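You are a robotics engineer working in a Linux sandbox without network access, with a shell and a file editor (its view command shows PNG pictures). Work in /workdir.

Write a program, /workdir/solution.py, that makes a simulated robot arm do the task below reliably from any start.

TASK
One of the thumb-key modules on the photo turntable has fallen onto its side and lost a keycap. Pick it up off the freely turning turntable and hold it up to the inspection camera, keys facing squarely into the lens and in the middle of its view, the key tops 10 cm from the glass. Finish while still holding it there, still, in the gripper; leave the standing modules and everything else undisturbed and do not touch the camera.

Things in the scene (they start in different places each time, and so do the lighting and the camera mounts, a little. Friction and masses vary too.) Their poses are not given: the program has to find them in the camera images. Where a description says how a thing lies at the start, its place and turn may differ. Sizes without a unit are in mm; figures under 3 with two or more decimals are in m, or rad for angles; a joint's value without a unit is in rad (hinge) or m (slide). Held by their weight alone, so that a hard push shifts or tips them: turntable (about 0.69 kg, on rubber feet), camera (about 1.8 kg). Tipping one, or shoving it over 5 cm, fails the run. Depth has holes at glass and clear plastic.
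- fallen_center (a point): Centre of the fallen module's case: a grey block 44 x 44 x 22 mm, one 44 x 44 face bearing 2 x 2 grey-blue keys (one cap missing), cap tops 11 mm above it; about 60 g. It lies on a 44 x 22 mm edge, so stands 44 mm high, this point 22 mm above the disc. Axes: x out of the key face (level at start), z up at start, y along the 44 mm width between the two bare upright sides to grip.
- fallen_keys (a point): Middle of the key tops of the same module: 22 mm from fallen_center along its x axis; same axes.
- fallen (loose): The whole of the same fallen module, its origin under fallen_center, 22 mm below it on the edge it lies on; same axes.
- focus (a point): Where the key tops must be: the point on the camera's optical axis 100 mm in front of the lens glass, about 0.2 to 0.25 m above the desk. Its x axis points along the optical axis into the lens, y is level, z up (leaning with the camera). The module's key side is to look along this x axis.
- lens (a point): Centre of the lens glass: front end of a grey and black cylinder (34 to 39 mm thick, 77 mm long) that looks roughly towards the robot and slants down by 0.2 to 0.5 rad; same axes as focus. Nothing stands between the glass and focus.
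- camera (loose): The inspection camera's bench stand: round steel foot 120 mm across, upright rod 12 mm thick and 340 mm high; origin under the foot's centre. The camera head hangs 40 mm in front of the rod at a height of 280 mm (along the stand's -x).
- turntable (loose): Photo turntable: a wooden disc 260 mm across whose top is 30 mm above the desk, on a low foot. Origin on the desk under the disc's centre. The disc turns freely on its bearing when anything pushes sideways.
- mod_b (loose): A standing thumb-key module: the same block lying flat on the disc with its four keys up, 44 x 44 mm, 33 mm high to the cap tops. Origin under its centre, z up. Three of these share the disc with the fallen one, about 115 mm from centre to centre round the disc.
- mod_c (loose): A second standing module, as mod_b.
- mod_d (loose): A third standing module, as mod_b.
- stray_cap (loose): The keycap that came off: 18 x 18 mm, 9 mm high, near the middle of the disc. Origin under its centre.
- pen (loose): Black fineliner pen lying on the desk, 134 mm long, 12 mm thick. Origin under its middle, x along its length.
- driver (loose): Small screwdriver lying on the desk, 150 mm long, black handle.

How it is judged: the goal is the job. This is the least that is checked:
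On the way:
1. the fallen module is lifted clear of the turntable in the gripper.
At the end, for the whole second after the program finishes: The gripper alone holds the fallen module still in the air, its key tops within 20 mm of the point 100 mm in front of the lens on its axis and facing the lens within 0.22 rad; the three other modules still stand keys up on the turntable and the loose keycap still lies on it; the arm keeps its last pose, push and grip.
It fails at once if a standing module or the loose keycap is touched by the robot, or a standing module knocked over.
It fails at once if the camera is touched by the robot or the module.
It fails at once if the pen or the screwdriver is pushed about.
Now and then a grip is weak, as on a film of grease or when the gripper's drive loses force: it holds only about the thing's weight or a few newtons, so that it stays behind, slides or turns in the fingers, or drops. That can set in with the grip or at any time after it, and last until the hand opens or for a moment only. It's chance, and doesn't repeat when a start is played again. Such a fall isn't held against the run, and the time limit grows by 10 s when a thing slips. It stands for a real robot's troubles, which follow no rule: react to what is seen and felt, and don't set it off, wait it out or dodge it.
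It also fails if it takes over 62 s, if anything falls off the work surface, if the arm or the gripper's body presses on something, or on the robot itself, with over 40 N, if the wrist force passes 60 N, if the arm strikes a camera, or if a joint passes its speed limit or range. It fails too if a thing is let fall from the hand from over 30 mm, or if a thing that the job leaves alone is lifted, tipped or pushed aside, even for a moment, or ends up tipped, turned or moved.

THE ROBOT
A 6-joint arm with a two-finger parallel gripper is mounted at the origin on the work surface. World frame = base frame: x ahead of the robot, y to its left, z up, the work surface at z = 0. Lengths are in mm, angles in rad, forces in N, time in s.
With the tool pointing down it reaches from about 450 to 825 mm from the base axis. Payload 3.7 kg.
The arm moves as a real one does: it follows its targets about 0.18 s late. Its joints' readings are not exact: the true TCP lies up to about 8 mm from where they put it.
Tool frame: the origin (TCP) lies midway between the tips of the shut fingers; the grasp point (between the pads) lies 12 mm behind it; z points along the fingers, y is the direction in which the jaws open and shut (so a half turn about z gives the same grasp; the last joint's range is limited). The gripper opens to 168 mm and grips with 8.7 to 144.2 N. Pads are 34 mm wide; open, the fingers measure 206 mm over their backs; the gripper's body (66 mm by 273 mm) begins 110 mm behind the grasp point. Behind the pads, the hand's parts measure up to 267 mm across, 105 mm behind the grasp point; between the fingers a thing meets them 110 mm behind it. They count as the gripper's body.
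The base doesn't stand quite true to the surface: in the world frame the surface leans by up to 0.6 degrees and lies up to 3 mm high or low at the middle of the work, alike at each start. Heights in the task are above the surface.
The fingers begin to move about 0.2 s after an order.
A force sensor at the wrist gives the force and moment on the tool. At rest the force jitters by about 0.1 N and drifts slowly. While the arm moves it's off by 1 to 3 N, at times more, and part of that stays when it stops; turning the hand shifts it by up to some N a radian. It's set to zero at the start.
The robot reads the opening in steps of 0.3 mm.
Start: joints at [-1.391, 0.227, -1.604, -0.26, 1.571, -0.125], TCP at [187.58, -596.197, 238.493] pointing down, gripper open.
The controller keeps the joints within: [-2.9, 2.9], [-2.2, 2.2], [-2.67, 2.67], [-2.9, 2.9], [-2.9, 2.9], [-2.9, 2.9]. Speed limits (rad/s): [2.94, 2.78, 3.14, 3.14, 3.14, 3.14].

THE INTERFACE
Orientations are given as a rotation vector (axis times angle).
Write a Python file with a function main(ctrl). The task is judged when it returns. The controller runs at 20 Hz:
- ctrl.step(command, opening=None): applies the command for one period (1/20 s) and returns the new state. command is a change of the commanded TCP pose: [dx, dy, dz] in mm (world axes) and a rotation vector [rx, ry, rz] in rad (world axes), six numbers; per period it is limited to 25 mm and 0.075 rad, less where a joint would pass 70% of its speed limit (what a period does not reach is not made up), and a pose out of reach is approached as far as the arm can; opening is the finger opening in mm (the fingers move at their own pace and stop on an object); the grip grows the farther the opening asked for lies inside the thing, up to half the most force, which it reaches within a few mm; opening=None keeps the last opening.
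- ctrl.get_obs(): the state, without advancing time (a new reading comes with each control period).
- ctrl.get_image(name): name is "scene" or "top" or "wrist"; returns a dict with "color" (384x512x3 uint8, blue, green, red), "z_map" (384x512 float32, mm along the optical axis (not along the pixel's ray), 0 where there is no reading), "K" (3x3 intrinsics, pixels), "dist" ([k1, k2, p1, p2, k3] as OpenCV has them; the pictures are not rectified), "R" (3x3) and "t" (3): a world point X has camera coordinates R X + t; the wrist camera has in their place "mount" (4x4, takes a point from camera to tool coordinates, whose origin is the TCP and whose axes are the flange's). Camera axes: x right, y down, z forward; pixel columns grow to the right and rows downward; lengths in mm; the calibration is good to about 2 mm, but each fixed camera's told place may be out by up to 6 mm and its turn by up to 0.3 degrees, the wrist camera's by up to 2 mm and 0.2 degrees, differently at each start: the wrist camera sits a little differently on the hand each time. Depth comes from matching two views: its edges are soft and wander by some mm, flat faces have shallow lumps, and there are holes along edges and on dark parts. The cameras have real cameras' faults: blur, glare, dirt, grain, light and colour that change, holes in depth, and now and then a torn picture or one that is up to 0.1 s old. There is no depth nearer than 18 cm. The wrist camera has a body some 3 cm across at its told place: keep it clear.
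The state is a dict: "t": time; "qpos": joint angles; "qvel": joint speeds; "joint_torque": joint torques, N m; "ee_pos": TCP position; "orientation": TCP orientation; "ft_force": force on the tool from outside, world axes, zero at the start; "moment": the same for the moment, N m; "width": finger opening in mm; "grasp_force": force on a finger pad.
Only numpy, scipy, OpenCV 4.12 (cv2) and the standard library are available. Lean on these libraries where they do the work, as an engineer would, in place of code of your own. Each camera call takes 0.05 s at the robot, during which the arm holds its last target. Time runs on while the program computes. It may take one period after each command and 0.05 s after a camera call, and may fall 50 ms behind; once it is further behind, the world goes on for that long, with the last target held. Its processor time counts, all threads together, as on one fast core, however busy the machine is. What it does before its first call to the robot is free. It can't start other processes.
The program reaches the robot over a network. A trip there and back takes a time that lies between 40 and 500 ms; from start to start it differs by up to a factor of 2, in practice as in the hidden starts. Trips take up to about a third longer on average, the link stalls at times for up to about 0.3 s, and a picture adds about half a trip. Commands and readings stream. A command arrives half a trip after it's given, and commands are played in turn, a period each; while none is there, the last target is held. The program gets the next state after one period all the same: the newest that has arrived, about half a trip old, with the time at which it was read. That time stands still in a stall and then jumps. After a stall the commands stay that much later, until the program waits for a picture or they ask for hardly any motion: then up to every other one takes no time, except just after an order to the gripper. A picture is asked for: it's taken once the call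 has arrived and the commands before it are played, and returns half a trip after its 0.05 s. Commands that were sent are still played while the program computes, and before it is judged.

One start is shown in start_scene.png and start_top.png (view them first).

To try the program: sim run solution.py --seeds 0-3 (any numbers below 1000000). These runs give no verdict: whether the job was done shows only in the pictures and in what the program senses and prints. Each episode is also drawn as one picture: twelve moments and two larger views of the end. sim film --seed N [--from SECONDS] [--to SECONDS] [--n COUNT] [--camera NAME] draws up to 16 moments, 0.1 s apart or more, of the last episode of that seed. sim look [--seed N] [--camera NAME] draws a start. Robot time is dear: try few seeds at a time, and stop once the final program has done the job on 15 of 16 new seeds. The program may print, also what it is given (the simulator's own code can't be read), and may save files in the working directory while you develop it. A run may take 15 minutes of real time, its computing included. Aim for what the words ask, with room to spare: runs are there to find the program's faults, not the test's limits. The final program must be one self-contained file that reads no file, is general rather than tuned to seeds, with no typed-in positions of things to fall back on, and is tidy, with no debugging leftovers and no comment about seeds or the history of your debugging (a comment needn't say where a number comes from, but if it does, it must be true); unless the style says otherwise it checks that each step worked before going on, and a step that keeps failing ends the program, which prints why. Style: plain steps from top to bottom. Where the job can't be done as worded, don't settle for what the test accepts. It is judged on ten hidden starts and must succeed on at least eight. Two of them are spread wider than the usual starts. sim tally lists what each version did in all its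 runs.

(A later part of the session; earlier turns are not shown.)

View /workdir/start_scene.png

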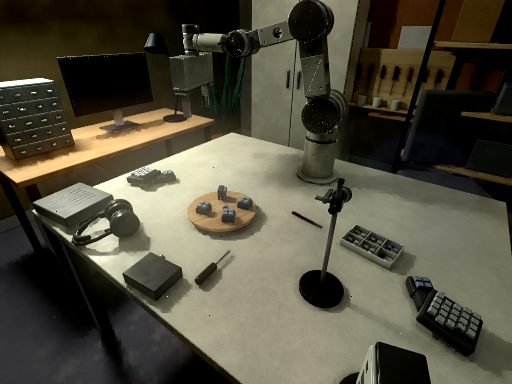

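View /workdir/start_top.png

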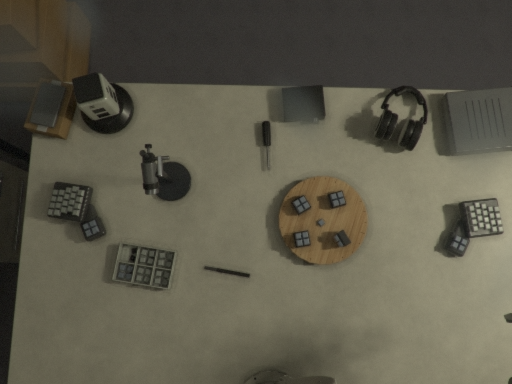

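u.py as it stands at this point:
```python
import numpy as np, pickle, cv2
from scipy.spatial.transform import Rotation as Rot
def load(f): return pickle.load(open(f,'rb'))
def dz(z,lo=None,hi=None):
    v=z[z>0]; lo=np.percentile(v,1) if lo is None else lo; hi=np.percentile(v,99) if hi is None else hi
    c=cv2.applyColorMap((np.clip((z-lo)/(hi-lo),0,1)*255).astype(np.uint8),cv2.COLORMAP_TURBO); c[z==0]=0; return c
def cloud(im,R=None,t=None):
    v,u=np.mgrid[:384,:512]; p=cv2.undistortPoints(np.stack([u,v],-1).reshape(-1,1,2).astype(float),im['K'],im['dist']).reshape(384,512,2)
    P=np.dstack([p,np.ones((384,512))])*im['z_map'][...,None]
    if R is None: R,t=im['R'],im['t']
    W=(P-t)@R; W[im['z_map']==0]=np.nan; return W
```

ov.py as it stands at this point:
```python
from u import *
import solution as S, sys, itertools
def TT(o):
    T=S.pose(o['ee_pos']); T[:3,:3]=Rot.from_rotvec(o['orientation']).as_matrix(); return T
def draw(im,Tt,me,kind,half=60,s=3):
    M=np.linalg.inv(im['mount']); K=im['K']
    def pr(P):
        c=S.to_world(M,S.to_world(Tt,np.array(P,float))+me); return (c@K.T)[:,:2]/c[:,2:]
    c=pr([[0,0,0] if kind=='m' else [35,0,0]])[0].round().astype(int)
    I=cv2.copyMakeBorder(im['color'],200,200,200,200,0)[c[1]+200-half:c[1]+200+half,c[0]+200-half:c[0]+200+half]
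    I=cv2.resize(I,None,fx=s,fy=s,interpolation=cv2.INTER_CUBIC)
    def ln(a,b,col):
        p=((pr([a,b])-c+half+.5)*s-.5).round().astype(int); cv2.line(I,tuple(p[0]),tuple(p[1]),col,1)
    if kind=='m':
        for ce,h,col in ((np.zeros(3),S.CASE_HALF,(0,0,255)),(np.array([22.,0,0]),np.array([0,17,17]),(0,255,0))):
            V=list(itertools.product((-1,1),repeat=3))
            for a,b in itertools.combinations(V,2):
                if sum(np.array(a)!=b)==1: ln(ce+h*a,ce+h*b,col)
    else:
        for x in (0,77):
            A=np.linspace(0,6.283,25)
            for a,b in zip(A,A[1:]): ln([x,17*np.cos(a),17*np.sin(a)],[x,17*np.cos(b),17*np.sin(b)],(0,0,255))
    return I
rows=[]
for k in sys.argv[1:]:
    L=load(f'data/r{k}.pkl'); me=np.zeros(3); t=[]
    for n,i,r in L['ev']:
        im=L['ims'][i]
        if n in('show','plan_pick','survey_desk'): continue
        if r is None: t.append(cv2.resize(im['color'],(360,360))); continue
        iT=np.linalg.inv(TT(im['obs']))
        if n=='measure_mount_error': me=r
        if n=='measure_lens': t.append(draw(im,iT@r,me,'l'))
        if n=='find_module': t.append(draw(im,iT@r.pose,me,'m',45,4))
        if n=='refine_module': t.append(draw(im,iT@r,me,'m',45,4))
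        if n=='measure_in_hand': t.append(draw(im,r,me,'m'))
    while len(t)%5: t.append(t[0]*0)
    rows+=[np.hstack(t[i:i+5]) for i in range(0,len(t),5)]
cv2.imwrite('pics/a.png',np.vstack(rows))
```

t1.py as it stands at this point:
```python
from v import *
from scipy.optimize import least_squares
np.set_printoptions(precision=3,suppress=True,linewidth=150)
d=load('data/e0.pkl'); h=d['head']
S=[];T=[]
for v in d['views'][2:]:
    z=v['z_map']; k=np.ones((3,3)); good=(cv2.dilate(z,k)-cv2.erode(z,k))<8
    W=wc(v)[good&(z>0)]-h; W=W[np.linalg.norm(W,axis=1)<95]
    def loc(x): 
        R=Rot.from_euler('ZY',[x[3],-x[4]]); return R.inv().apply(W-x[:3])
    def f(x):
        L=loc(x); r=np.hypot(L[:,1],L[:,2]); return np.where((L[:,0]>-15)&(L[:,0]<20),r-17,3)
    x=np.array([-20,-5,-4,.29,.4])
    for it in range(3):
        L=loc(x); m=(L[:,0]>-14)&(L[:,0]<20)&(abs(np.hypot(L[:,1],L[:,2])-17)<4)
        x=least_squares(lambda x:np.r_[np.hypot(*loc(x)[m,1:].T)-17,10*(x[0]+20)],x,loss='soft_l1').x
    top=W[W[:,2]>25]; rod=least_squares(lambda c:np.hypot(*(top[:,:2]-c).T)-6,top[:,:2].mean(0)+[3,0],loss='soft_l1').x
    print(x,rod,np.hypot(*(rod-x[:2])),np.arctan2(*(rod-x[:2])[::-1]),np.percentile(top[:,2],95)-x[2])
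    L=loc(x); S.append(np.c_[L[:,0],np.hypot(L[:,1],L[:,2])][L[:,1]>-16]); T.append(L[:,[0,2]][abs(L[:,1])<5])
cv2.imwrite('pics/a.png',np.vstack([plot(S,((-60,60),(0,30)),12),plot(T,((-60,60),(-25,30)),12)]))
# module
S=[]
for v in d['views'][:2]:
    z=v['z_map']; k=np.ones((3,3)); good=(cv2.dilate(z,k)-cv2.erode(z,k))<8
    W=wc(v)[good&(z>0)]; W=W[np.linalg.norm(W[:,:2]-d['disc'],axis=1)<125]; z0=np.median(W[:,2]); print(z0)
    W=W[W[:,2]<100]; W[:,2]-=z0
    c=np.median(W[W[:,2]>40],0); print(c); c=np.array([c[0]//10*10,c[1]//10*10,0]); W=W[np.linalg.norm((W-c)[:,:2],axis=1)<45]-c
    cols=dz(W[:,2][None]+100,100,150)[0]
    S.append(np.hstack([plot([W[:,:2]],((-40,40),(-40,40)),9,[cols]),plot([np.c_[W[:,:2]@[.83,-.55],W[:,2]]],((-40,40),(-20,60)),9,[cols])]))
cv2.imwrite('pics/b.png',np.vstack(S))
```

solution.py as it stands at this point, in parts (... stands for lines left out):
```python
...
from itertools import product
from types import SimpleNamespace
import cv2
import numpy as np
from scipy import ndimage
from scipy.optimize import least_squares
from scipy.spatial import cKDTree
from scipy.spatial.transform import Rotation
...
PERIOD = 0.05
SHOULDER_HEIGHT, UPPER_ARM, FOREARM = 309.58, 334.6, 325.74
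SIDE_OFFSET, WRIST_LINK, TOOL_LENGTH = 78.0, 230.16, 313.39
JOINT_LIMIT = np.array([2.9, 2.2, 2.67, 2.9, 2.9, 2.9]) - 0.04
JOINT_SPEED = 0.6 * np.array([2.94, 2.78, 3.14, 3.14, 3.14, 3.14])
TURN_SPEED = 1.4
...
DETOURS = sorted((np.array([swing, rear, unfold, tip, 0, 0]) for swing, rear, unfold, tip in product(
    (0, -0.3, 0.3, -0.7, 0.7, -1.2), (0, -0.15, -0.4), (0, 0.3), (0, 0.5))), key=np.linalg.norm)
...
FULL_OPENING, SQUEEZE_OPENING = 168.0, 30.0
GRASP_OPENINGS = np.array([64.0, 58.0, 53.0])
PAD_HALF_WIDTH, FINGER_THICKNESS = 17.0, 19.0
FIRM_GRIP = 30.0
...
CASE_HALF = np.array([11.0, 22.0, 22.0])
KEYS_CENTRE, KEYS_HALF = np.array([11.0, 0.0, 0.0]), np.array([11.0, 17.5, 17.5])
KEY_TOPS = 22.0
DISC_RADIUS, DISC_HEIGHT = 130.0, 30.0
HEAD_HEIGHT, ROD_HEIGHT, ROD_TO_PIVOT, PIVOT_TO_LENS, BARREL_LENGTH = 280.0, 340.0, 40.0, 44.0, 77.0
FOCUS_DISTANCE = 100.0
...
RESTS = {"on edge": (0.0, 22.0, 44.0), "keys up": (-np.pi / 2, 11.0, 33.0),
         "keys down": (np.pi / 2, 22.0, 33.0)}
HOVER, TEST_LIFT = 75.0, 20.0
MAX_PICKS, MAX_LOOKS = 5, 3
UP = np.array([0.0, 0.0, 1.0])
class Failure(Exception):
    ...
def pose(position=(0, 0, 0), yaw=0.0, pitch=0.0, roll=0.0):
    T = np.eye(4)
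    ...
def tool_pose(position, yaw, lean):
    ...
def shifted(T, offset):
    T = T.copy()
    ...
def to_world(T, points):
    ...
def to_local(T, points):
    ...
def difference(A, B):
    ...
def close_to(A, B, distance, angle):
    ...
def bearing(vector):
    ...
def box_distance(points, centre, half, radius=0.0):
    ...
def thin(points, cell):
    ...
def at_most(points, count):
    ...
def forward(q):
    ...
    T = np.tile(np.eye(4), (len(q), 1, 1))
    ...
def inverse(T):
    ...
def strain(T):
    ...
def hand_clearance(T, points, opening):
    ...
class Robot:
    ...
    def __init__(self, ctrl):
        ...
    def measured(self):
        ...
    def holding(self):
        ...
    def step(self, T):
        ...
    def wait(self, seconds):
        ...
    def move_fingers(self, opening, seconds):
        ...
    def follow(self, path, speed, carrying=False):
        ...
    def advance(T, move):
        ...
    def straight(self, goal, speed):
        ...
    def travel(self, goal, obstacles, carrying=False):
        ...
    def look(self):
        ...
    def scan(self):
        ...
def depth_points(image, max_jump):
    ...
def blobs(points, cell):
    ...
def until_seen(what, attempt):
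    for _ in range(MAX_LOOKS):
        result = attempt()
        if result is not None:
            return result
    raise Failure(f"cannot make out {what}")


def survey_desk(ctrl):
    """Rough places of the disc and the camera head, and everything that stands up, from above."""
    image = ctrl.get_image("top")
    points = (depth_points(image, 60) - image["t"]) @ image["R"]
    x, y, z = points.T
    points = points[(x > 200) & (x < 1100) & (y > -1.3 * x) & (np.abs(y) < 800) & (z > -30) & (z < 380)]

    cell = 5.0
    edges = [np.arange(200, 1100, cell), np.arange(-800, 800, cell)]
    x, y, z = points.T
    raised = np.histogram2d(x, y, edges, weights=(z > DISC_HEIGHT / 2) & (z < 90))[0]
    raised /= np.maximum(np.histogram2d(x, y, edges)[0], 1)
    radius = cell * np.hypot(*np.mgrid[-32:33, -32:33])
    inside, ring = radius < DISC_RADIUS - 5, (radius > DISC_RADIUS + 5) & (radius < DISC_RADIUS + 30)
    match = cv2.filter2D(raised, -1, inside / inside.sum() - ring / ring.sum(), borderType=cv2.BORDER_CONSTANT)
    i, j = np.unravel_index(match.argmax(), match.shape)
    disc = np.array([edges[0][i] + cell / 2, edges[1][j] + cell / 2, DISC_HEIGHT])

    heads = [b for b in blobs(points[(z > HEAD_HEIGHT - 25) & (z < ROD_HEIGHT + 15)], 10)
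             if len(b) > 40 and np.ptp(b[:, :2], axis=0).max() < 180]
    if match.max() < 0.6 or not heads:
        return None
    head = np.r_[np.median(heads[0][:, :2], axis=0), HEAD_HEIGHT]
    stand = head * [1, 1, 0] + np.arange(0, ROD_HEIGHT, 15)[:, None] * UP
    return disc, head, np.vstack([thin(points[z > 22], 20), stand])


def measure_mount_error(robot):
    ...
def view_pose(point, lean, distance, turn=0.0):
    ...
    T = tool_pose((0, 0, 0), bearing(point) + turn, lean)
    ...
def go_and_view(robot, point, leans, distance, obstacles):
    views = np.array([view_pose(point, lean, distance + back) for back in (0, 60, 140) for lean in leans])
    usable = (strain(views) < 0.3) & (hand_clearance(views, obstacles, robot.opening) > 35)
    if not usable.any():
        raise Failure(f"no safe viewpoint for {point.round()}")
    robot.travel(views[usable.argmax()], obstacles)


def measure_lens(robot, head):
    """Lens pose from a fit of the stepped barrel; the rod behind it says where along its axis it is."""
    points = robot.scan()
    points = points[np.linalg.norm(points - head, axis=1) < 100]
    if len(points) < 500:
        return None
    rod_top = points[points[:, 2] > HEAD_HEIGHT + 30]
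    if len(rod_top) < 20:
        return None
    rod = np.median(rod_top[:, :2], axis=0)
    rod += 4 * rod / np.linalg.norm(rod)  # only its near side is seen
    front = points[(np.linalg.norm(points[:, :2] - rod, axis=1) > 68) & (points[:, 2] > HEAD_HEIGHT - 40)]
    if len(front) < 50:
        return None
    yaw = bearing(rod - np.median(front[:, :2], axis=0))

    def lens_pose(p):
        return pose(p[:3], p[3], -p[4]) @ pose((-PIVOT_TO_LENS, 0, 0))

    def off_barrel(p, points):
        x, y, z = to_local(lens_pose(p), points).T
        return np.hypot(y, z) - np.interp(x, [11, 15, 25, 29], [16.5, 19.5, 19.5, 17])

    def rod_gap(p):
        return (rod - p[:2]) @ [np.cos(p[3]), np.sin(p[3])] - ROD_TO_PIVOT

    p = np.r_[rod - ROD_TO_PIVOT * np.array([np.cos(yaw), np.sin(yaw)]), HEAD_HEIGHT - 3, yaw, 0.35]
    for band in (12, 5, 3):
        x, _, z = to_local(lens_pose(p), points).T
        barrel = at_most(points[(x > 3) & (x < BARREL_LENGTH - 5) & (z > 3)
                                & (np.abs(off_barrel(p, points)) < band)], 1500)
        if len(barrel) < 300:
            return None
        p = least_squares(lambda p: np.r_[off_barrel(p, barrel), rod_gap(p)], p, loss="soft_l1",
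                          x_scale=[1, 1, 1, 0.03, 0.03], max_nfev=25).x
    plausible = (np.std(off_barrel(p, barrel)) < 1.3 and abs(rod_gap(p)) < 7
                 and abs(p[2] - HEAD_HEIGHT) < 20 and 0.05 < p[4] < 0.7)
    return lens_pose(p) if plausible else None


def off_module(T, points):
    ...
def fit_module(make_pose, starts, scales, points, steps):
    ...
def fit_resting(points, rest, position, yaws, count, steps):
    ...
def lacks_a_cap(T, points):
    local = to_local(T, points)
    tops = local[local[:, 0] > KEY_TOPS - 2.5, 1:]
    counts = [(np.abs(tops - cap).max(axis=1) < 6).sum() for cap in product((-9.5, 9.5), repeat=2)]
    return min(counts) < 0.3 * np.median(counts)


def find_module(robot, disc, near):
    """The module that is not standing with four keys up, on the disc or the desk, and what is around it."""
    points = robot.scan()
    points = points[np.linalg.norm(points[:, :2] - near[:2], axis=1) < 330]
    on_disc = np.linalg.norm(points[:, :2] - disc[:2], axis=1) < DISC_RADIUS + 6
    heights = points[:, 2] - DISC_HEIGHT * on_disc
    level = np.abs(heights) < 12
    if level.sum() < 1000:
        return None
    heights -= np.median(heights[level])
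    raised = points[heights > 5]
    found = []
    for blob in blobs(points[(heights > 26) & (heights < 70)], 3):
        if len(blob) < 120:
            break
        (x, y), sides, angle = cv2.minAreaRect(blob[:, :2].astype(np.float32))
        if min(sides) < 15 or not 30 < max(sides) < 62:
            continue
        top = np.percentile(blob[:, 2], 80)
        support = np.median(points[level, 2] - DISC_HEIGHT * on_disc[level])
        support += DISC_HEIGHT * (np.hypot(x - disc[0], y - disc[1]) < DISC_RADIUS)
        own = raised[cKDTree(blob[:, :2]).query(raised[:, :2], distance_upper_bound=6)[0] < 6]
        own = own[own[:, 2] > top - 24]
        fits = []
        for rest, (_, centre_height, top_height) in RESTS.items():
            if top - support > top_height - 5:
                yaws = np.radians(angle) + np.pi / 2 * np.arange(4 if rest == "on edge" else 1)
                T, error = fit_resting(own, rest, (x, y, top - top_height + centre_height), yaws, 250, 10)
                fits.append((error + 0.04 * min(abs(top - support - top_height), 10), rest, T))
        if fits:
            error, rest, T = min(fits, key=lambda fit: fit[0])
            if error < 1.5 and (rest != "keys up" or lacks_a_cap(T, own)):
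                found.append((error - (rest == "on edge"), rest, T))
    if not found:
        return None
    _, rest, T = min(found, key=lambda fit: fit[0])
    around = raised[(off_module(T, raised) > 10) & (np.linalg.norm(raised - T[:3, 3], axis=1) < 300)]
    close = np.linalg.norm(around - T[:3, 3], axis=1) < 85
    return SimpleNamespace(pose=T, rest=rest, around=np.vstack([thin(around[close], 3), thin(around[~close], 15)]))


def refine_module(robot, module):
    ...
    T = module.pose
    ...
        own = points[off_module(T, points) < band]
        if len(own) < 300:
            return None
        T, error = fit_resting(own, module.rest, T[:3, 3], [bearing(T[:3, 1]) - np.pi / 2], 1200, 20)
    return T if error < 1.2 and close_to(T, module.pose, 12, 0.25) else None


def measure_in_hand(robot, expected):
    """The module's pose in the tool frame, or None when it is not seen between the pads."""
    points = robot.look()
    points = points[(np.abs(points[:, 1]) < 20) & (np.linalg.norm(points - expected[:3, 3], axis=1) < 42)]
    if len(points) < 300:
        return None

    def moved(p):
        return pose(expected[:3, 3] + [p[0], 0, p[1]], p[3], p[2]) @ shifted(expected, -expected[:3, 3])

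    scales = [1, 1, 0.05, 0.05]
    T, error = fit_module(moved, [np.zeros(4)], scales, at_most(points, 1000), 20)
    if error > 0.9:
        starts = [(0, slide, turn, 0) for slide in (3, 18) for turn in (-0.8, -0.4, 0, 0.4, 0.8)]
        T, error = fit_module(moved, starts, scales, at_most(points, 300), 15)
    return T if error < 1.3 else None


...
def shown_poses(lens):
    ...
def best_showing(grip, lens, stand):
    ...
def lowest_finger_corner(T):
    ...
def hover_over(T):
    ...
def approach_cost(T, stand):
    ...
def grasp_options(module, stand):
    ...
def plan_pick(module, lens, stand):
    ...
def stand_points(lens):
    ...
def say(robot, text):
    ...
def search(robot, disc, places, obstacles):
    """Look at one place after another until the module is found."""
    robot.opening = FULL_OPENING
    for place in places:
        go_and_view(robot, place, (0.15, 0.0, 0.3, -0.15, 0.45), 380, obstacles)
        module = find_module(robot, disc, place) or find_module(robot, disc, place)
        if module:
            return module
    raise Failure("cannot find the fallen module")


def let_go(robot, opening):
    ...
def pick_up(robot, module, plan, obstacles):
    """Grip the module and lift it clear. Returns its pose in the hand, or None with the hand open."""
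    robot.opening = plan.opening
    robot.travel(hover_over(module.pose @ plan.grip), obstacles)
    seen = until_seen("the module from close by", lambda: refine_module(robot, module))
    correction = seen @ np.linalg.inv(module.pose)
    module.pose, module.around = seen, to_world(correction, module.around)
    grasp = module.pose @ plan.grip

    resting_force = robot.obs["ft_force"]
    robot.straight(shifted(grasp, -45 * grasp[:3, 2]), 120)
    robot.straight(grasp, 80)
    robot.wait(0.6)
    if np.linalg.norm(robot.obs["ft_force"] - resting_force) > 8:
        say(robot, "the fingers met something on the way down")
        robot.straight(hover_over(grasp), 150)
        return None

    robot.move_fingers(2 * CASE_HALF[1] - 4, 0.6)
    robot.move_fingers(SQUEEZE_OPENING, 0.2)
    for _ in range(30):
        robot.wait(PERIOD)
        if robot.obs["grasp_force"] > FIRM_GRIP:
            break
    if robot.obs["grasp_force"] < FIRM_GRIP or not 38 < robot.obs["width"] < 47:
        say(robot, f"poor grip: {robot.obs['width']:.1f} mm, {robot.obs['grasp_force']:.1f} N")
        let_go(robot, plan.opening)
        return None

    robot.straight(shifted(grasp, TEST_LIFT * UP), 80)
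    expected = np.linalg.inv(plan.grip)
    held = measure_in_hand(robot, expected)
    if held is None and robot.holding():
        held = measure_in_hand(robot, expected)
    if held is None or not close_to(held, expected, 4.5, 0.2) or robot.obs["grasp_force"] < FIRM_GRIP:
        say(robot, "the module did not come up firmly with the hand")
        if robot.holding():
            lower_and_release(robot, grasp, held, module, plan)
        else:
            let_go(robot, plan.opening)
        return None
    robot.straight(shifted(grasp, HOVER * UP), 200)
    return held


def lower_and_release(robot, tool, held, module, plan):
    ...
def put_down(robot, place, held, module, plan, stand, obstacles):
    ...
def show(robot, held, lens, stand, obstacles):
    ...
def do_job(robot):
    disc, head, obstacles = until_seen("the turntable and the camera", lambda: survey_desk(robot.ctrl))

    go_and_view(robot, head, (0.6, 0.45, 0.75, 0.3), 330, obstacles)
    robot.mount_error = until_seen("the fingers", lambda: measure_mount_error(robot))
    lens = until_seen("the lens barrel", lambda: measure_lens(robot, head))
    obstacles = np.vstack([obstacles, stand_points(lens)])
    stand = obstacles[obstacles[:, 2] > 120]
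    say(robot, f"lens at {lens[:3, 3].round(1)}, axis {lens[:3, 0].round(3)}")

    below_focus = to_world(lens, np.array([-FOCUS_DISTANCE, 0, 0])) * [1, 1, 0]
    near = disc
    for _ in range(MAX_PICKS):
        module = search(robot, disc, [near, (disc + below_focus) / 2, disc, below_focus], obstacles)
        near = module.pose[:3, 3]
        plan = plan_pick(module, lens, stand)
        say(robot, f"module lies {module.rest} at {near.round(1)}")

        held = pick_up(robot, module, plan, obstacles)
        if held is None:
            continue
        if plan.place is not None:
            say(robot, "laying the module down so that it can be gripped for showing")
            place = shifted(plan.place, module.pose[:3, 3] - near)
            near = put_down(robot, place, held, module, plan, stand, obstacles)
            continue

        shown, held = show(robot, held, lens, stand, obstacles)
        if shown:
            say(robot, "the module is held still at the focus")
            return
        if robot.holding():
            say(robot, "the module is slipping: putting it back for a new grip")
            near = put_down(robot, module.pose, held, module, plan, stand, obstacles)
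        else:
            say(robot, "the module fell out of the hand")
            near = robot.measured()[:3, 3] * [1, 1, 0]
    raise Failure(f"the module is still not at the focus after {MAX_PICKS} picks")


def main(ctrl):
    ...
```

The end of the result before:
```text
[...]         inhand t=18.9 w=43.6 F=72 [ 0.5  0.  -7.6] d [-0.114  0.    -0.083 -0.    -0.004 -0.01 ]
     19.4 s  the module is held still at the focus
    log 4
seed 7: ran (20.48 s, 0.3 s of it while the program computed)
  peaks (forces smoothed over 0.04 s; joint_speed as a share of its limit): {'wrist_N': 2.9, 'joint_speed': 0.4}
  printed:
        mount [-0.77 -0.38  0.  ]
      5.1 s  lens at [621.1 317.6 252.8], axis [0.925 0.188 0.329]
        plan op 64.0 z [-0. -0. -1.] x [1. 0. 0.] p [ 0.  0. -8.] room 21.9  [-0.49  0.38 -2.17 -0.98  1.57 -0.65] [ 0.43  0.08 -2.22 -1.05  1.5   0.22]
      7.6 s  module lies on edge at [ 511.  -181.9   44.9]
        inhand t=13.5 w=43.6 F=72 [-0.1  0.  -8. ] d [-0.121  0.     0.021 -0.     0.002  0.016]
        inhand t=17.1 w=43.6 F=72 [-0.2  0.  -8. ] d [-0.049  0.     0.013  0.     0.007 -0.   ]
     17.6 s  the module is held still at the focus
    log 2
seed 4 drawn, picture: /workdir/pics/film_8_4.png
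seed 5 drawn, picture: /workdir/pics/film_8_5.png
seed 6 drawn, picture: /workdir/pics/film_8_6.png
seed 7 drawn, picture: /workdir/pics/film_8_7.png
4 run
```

```bash
cd /workdir; cat > chk.py <<'E'
# independent checks from the fixed cameras: has the disc turned, and where is the module relative to the lens
from u import *
import solution as S, sys
from scipy.optimize import least_squares
def TT(o):
    T=S.pose(o['ee_pos']); T[:3,:3]=Rot.from_rotvec(o['orientation']).as_matrix(); return T
def pr(im,P): return cv2.projectPoints(np.array(P,float).reshape(-1,3),cv2.Rodrigues(im['R'])[0],im['t'],im['K'],im['dist'])[0][:,0]
def crop(im,c,h,s):
    I=cv2.getRectSubPix(im['color'],(2*h+1,2*h+1),tuple(map(float,c))); I=cv2.resize(I,None,fx=s,fy=s,interpolation=cv2.INTER_CUBIC)
    return np.clip(255*(I/np.percentile(I,98))**.7,0,255).astype(np.uint8)
rows=[]
for k in sys.argv[1:]:
    L=load(f'data/r{k}.pkl'); ev={n:r for n,i,r in L['ev'] if r is not None}
    disc=ev['survey_desk'][0]; a,b,sc=L['ims'][0],L['ims'][-3],L['ims'][-2]; c=pr(a,disc)[0]
    g=[cv2.getRectSubPix(cv2.cvtColor(x['color'],6),(111,111),tuple(map(float,c))).astype(np.float32) for x in (a,b)]
    mod=[r for n,i,r in L['ev'] if n=='find_module' and r][0].pose[:3,3]; mc=pr(a,mod)[0]-c+55
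    yy,xx=np.mgrid[:111,:111]; m=(np.hypot(xx-55,yy-55)<42)&(np.hypot(xx-mc[0],yy-mc[1])>17)
    g=[cv2.GaussianBlur(x,(0,0),.8)-cv2.GaussianBlur(x,(0,0),4) for x in g]
    A=np.arange(-10,10.1,.25); cc=[np.corrcoef(cv2.warpAffine(g[0],cv2.getRotationMatrix2D((55,55),t,1),(111,111),flags=cv2.INTER_CUBIC)[m],g[1][m])[0,1] for t in A]
    lens=ev['measure_lens']; M=TT(L['ims'][-1]['obs'])@ev['measure_in_hand']; kt=S.to_world(M,np.array([22.,0,0]))
    print(k,'disc turn deg',A[np.argmax(cc)],'corr %.2f'%max(cc),'believed err',(S.to_local(lens,kt[None])[0]+[100,0,0]).round(1),'ang %.3f'%np.arccos(min(1,M[:3,0]@lens[:3,0])),'end w,F',L['ims'][-1]['obs']['width'].__round__(1),round(L['ims'][-1]['obs']['grasp_force']))
    c2=pr(sc,S.to_world(lens,np.array([-50.,0,0])))[0]; I=crop(sc,c2,41,4)
    for P,col in ((lens[:3,3],(0,0,255)),(S.to_world(lens,np.array([77.,0,0])),(0,0,255)),(kt,(0,255,0))):
        cv2.circle(I,tuple(((pr(sc,P)[0]-c2+41.5)*4).astype(int).tolist()),3,col,-1)
    t=np.hstack([crop(a,c,55,3)[:332,:332],crop(b,c,55,3)[:332,:332],I]); cv2.putText(t,k,(5,20),0,.7,(0,0,255),2); rows.append(t)
if len(rows)%2: rows.append(rows[0]*0)
cv2.imwrite('pics/b.png',np.vstack([np.hstack(rows[i:i+2]) for i in range(0,len(rows),2)]))
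E
python3 chk.py 0 1 2 3 4 5
```

View /workdir/pics/b.png

```text
0 disc turn deg 0.25 corr 0.98 believed err [-0.   0.2  0.1] ang 0.019 end w,F 43.6 72
1 disc turn deg 0.5 corr 0.98 believed err [-0.1 -0.5 -0. ] ang 0.021 end w,F 43.6 72
2 disc turn deg -0.25 corr 0.98 believed err [-0.  -0.2  0.3] ang 0.008 end w,F 43.6 72
3 disc turn deg 0.25 corr 0.97 believed err [-0.  -0.2  0.2] ang 0.002 end w,F 43.6 72
4 disc turn deg 0.0 corr 0.97 believed err [-0.1  0.   0.1] ang 0.010 end w,F 43.6 72
5 disc turn deg 0.0 corr 0.93 believed err [-0.1 -0.1  0.2] ang 0.001 end w,F 43.6 72
```

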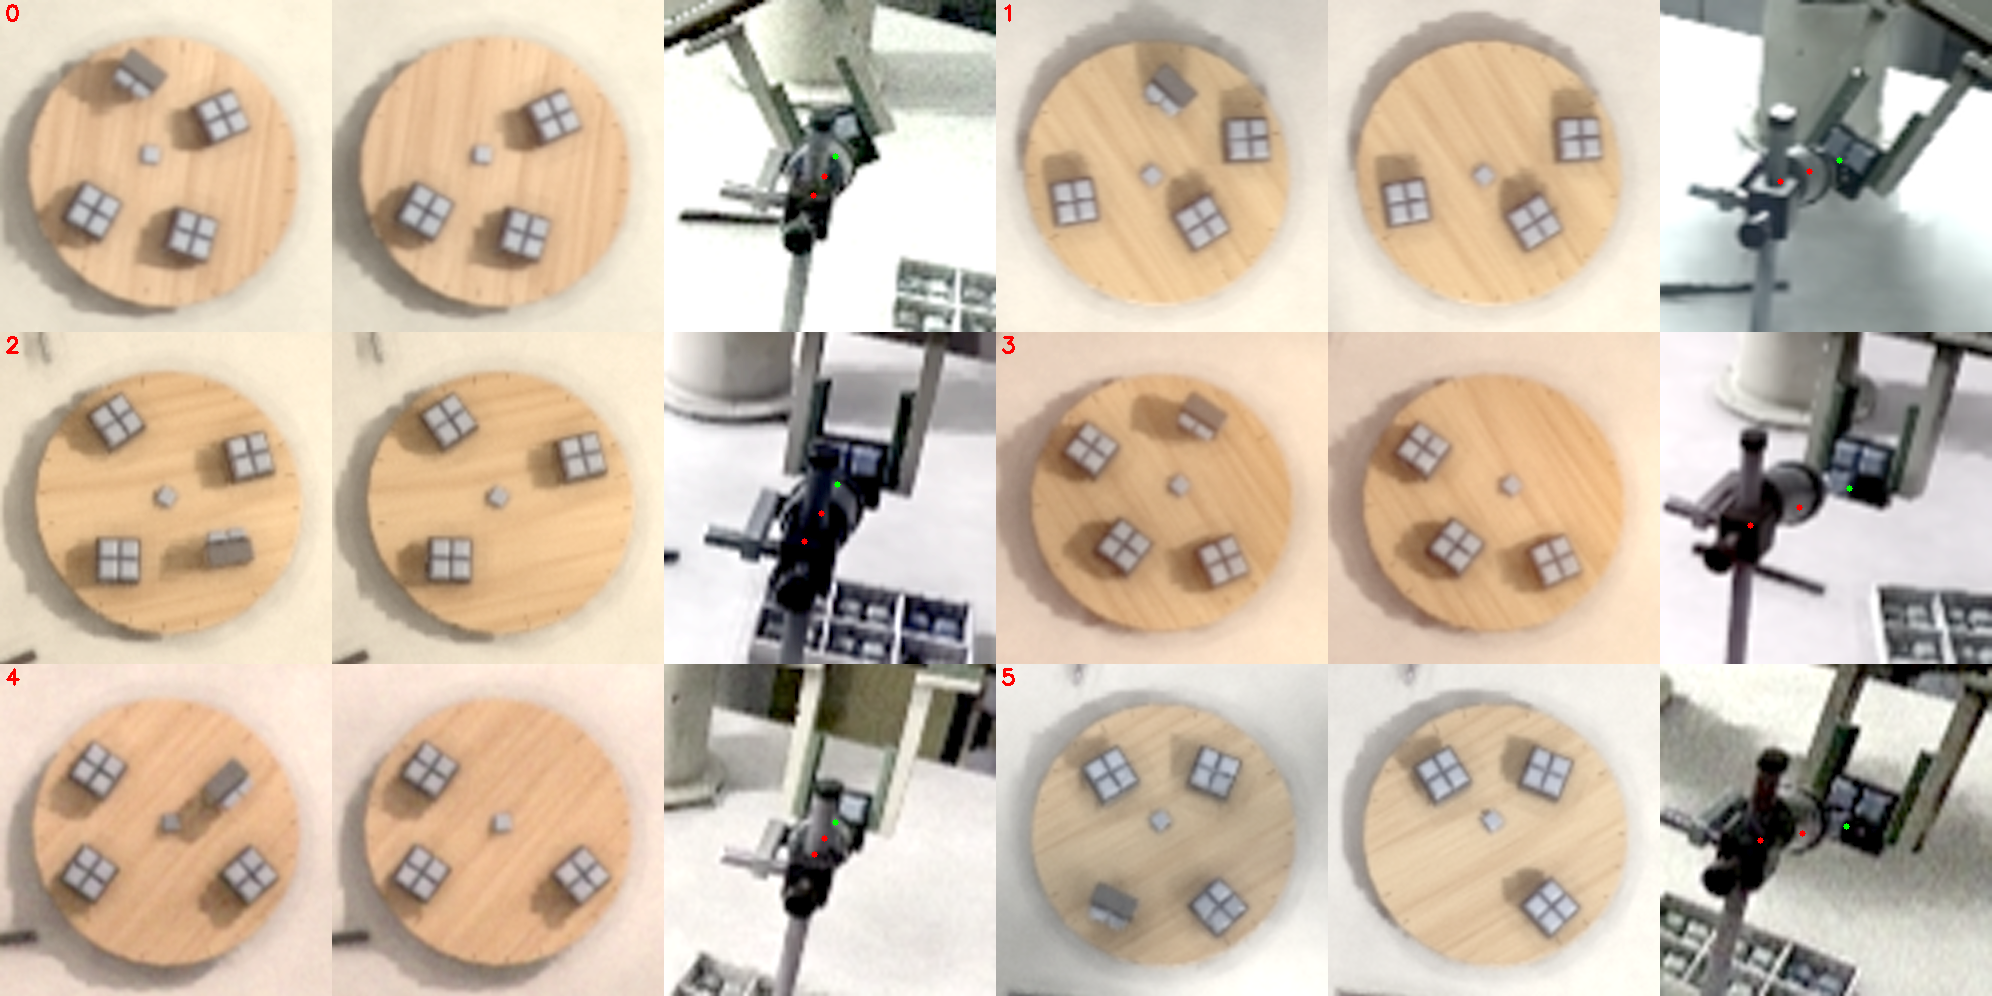

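```bash
cd /workdir; python3 mk.py "(32,8,52)"; sim run dev.py --seeds 8-10
```

```text
seed 8: stopped at 62.00 s: out of time (62.0 s, 1.58 s of it while the program computed)
  peaks (forces smoothed over 0.04 s; joint_speed as a share of its limit): {'wrist_N': 5.45, 'joint_speed': 0.58}
  printed:
        mount [-0.87 -0.47  0.  ]
      5.2 s  lens at [586.4 265.4 252.5], axis [0.918 0.156 0.364]
        plan op 64.0 z [-0. -0. -1.] x [1. 0. 0.] p [-0.  0. -8.] room 11.3  [-0.28  0.47 -2.01 -0.91  1.57  1.46] [ 0.38 -0.06 -2.43 -1.16  1.5   0.19]
      7.9 s  module lies on edge at [580.  -87.9  45.7]
        inhand t=15.0 w=43.6 F=72 [ 0.9  0.  -7.9] d [ 0.869  0.     0.143 -0.     0.012  0.022]
        inhand t=18.8 w=51.9 F=0 [  3.6   0.  -22.6] d [  2.76    0.    -14.731  -0.001  -0.016  -0.1  ]
     19.4 s  the module fell out of the hand
        find_module None
        find_module None
        plan op 64.0 z [-0.66 -0.    0.75] x [-0.75  0.   -0.66] p [ 6.3  0.  12. ] room 38.1  [-0.16  0.53 -2.19 -0.92  0.75 -1.26] [ 0.43  0.44 -1.23  0.34  1.39 -2.63]
     23.9 s  module lies keys up at [ 451.  -213.9   33.9]
        measure_in_hand None
        measure_in_hand None
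     32.6 s  the module did not come up firmly with the hand
        plan op 64.0 z [-0.66  0.   -0.75] x [-0.75  0.    0.66] p [  6.3   0.  -12. ] room 35.2  [-0.76  0.97 -2.17 -1.9   2.37  2.02] [ 0.43  0.44 -1.23  0.34  1.39 -2.63]
     38.4 s  module lies keys up at [ 608.2 -176.7   35.3]
        measure_in_hand None
        measure_in_hand None
     47.8 s  the module did not come up firmly with the hand
        find_module None
        find_module None
        plan op 64.0 z [-0.66 -0.    0.75] x [-0.75 -0.   -0.66] p [ 6.3  0.  12. ] room 10.5  [-0.52  0.87 -1.03  0.51  1.44 -0.11] [ 0.43  0.44 -1.23  0.34  1.39 -2.63]
     57.0 s  module lies keys up at [ 450.3 -213.8   33.7]
seed 9: stopped at 72.00 s: out of time (72.0 s, 1.71 s of it while the program computed)
  peaks (forces smoothed over 0.04 s; joint_speed as a share of its limit): {'wrist_N': 3.58, 'joint_speed': 0.45}
  printed:
        mount [0.11 0.98 0.  ]
      5.8 s  lens at [631.1 326.8 255.3], axis [ 0.953 -0.053  0.3  ]
        plan op 64.0 z [ 0. -0. -1.] x [1. 0. 0.] p [ 0.  0. -2.] room 9.6  [-0.49  0.42 -2.06 -0.91  1.57 -1.72] [ 0.53  0.13 -2.04 -0.86  1.4   0.57]
      8.9 s  module lies on edge at [ 536.9 -199.6   46.6]
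        inhand t=16.4 w=43.6 F=72 [-0.6  0.   0.8] d [-0.605  0.     2.828  0.    -0.021  0.008]
        inhand t=20.5 w=51.9 F=0 [  3.4   0.  -14.4] d [  4.001   0.    -15.182   0.003   0.076  -0.086]
     21.3 s  the module fell out of the hand
        plan op 64.0 z [-0.76 -0.64 -0.  ] x [-0.64  0.76 -0.  ] p [ 4.5 -2.6  0. ] room 21.3  [ 0.55  0.97 -1.92 -1.59  0.92 -2.  ] [ 0.34  0.78 -0.63  0.69  1.78 -2.81]
     23.5 s  module lies keys up at [608.  241.2  -0.5]
        measure_in_hand None
        measure_in_hand None
     33.5 s  the module did not come up firmly with the hand
        find_module None
        find_module None
        plan op 64.0 z [-0.76 -0.64 -0.  ] x [-0.64  0.76 -0.  ] p [ 4.5 -2.6  0. ] room 64.5  [-0.12  0.95 -1.96 -1.73  0.98 -2.21] [ 0.34  0.78 -0.63  0.69  1.78 -2.81]
     43.5 s  module lies keys up at [ 641.3 -173.9   33. ]
        measure_in_hand None
        measure_in_hand None
     53.3 s  the module did not come up firmly with the hand
        find_module None
        find_module None
        plan op 64.0 z [-0.76 -0.64 -0.  ] x [-0.64  0.76 -0.  ] p [ 4.5 -2.6  0. ] room 64.1  [-0.12  0.95 -1.97 -1.75  0.98 -2.23] [ 0.34  0.78 -0.63  0.69  1.78 -2.81]
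     62.8 s  module lies keys up at [ 640.7 -173.7   32.1]
        measure_in_hand None
seed 10: ran (25.36 s, 0.37 s of it while the program computed)
  peaks (forces smoothed over 0.04 s; joint_speed as a share of its limit): {'wrist_N': 3.91, 'joint_speed': 0.4}
  printed:
        mount [-1.39 -1.48  0.  ]
      5.9 s  lens at [577.  312.6 257.8], axis [0.928 0.288 0.235]
        plan op 64.0 z [ 0.15 -0.   -0.99] x [ 0.99 -0.    0.15] p [ 1.2 -0.  -7.9] room 8.3  [-0.31  0.55 -2.06 -1.19  1.56  0.04] [ 0.42 -0.1  -2.4  -1.11  1.53  0.11]
      8.8 s  module lies on edge at [ 607.1 -116.2   45.4]
        inhand t=15.1 w=43.6 F=72 [-0.5 -0.  -4.6] d [-0.489  0.     3.353  0.     0.011 -0.008]
        measure_in_hand None
     19.7 s  the module fell out of the hand
     21.4 s  stopped: no reachable grasp with room for the fingers (module lies keys down)
    log 6
seed 8 drawn, picture: /workdir/pics/film_11_8.png
seed 9 drawn, picture: /workdir/pics/film_11_9.png
seed 10 drawn, picture: /workdir/pics/film_11_10.png
3 run
```

View /workdir/pics/film_11_8.png

```bash
cd /workdir; sim film --seed 9 --from 19 --to 37 --n 16 --camera wrist; sim film --seed 8 --from 17.5 --to 34 --n 16 --camera wrist; python3 ov.py 6
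```

View /workdir/pics/film_11_10.png

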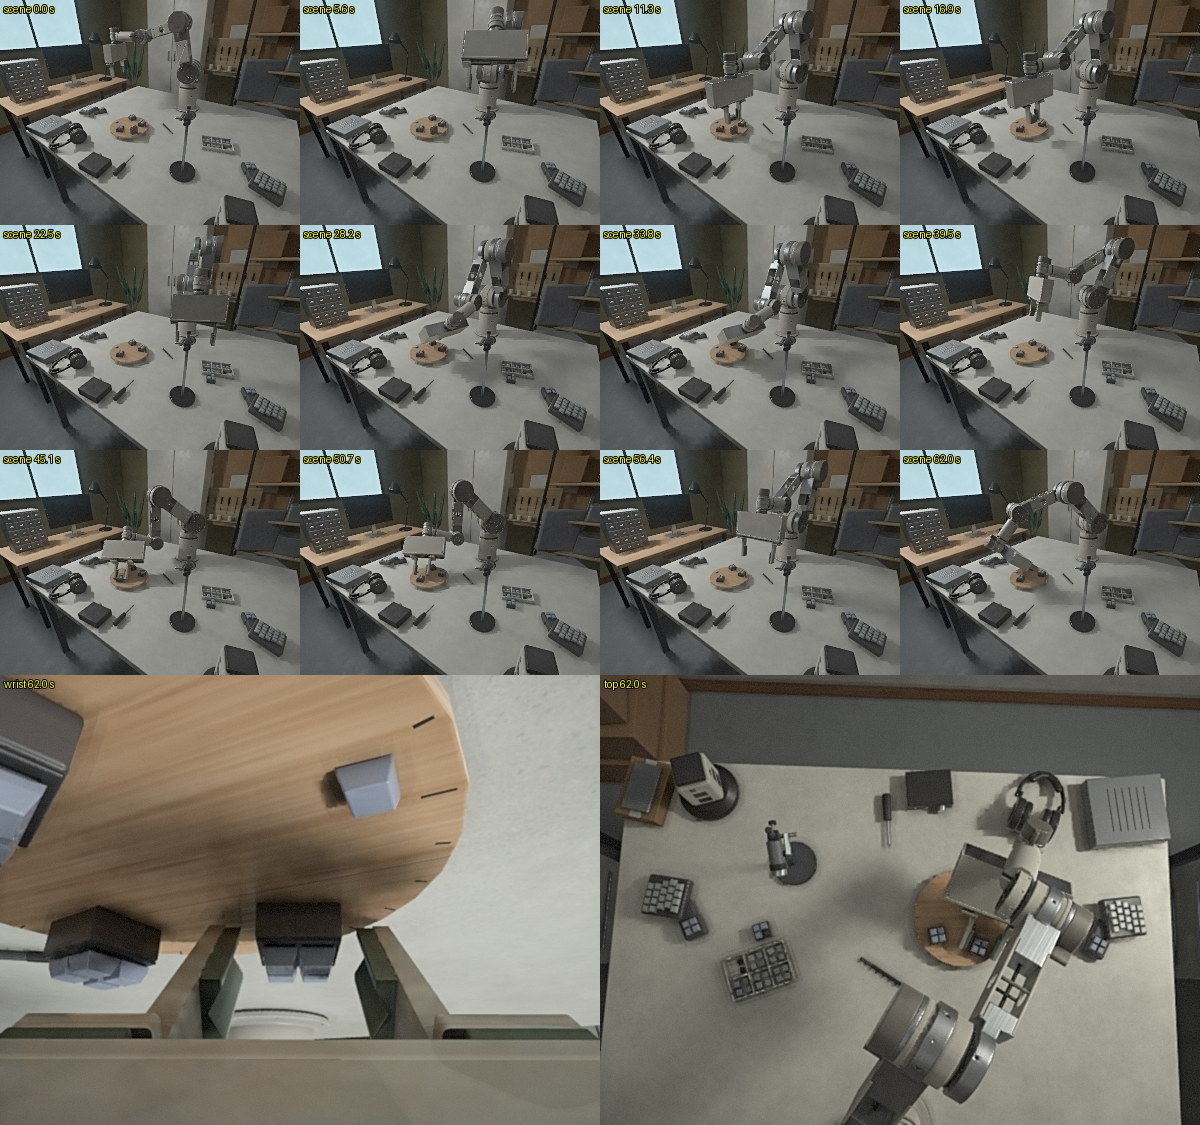

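```text
picture: /workdir/pics/part_0_9.png
picture: /workdir/pics/part_1_8.png
```

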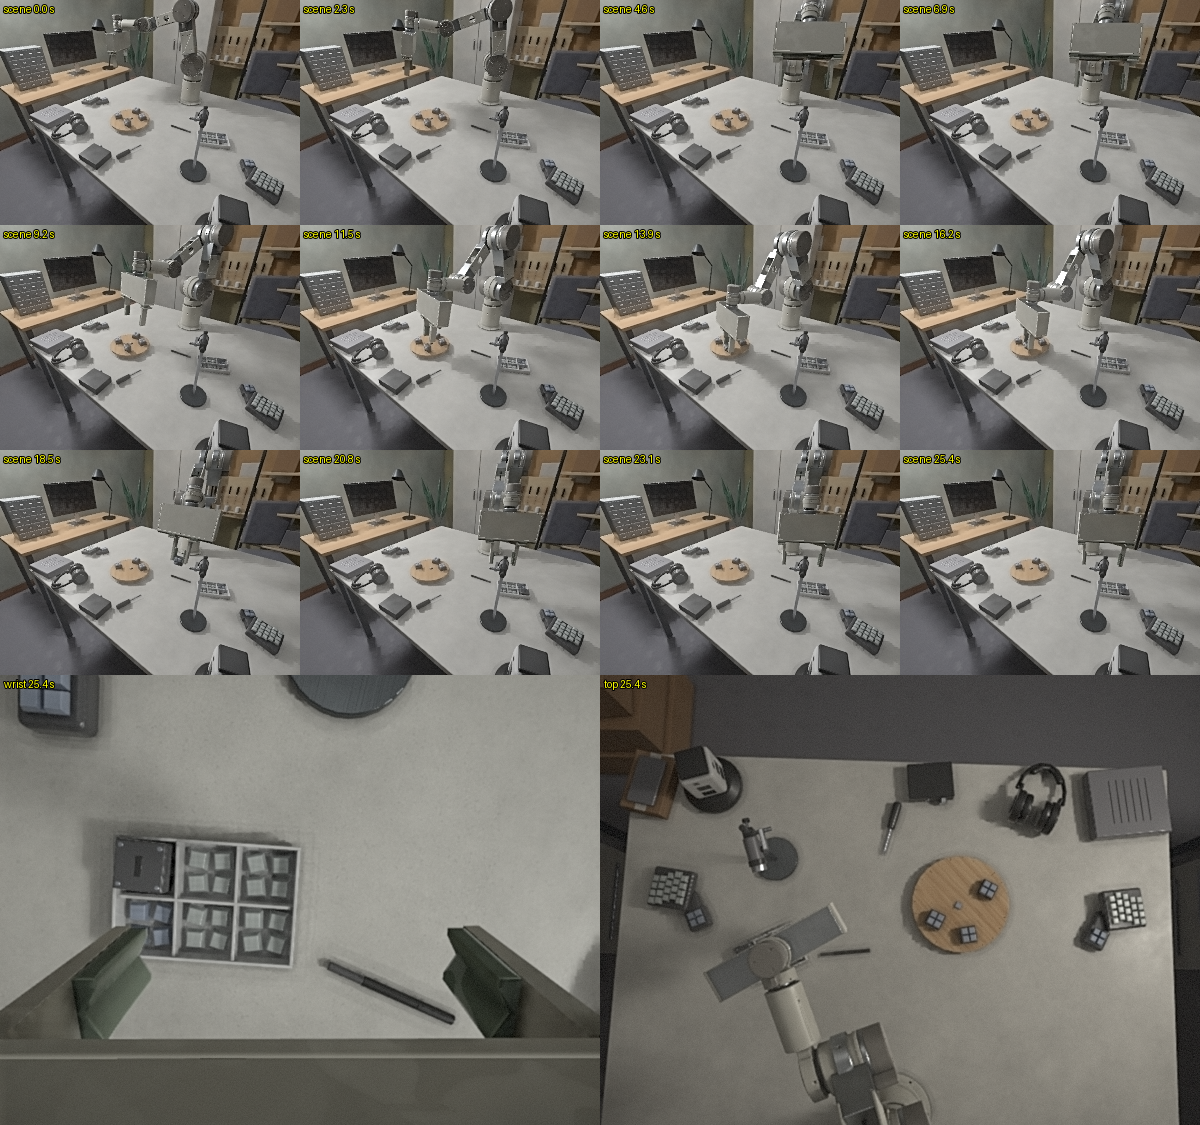

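View /workdir/pics/part_0_9.png

View /workdir/pics/part_1_8.png

```bash
cd /workdir; cat > t3.py <<'E'
from u import *
import solution as S
from scipy.optimize import least_squares
np.set_printoptions(precision=2,suppress=True,linewidth=150)
def TT(o):
    T=S.pose(o['ee_pos']); T[:3,:3]=Rot.from_rotvec(o['orientation']).as_matrix(); return T
for k in range(7):
    L=load(f'data/r{k}.pkl'); im=L['ims'][1]; P=S.to_world(im['mount'],S.depth_points(im,12)); half=im['obs']['width']/2
    x,y,z=P.T; x,y,z=P[(z > -50) & (z < -10) & (np.abs(x) < 10) & (np.abs(np.abs(y) - half - 3) < 7)].T
    f=least_squares(lambda p: np.abs(y - p[1]) - half - p[2] + 0.5 * np.abs(x - p[0]), [0, 0, 6],loss="cauchy", f_scale=0.5).x
    out=[]
    for n,i,r in L['ev']:
        im=L['ims'][i]
        if n=='find_module' and r: c=r.pose[:3,3]
        if n in('find_module','refine_module','measure_in_hand') and r is not None:
            W=S.to_world(TT(im['obs'])@im['mount'],S.depth_points(im,12)); W=W[(np.linalg.norm(W[:,:2]-c[:2],axis=1)<70)&(abs(W[:,2]-c[2]+22)<8)]
            T=r.pose if n[0]=='f' else r if n[0]=='r' else TT(im['obs'])@r
            if len(W)>50: out.append((n[0],T[2,3].round(1).item(),np.median(W[:,2]).round(1).item()))
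    print(k,f,out)
E
python3 t3.py
```

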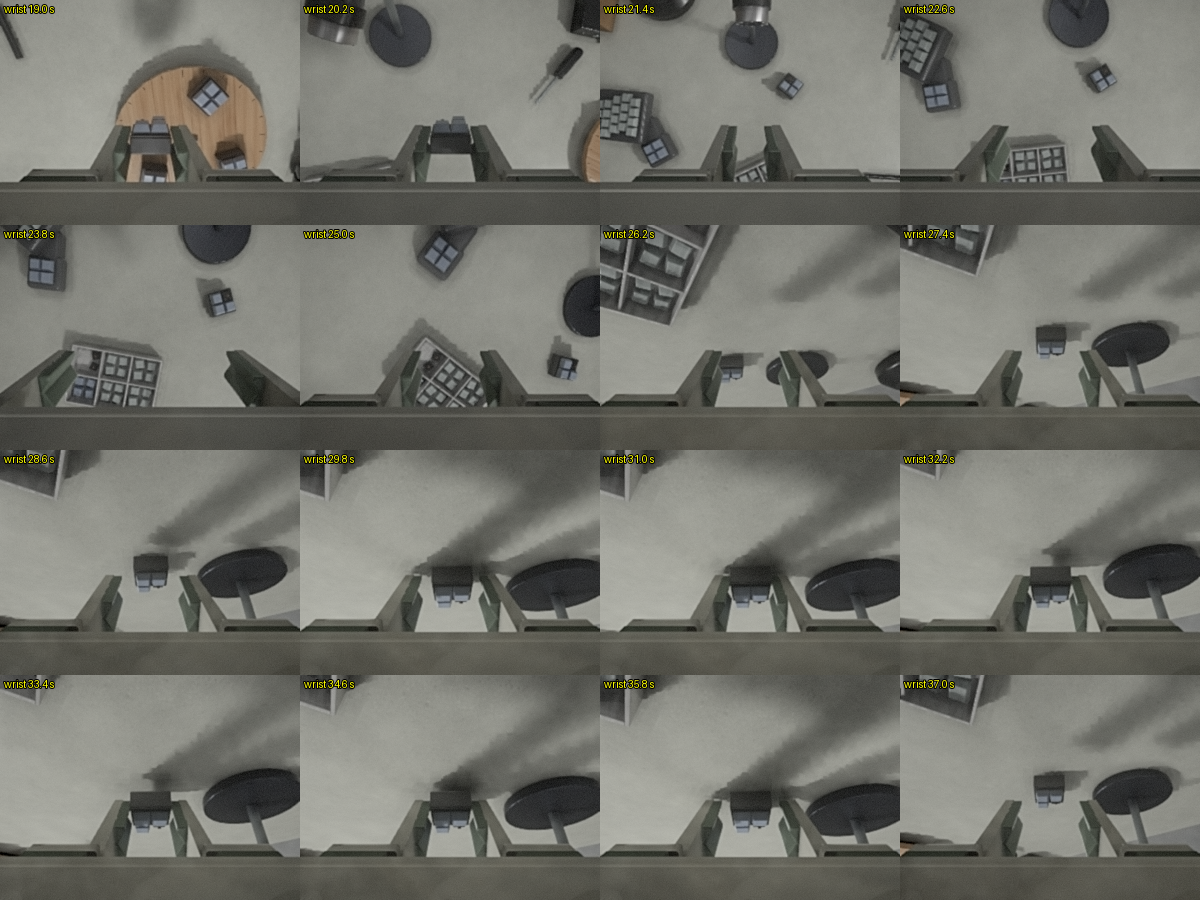

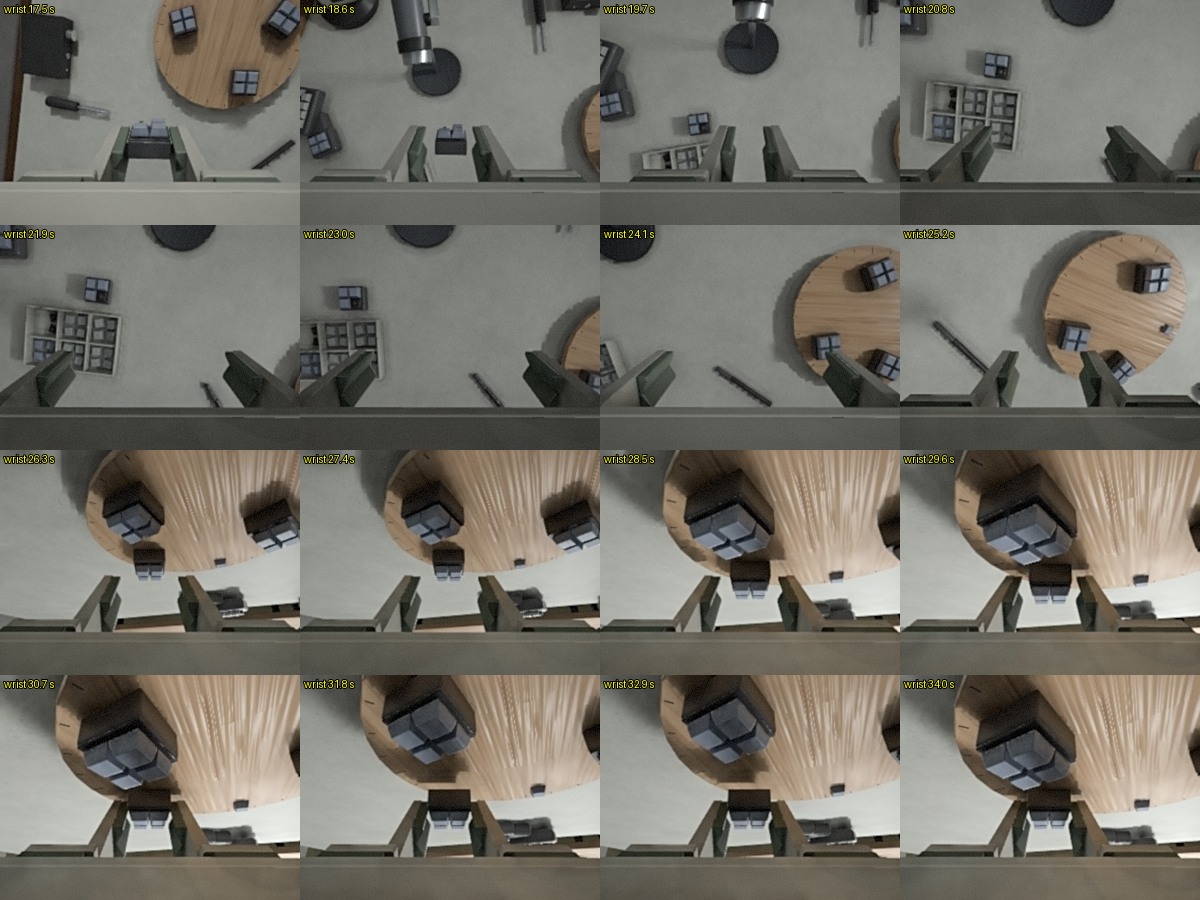

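```text
0 [-1.1   0.54  5.32] [('f', 47.9, 25.9), ('r', 48.6, 26.7), ('m', 67.6, 25.9)]
1 [-1.11 -1.35  5.38] [('f', 46.6, 24.6), ('r', 48.6, 26.7), ('m', 67.2, 25.5), ('f', 46.8, 24.8), ('r', 48.8, 26.9), ('m', 67.2, 25.5), ('m', 210.4, 25.1)]
2 [-0.77 -0.38  5.86] [('f', 44.9, 22.7), ('r', 46.4, 24.3), ('m', 66.2, 24.0)]
3 [-0.57  0.04  6.13] [('f', 41.2, 19.1), ('r', 44.8, 22.5), ('m', 63.4, 21.1)]
4 [0.08 0.67 5.34] [('f', 47.5, 25.7), ('r', 48.9, 27.1), ('m', 68.3, 26.9)]
5 [0.58 0.69 6.36] [('f', 42.4, 20.1), ('r', 42.8, 20.4), ('m', 63.1, 20.8)]
6 [-1.39 -1.48  5.16] [('f', 45.4, 23.3), ('r', 46.0, 23.9), ('m', 62.4, 23.1), ('f', 14.2, -10.2)]
```

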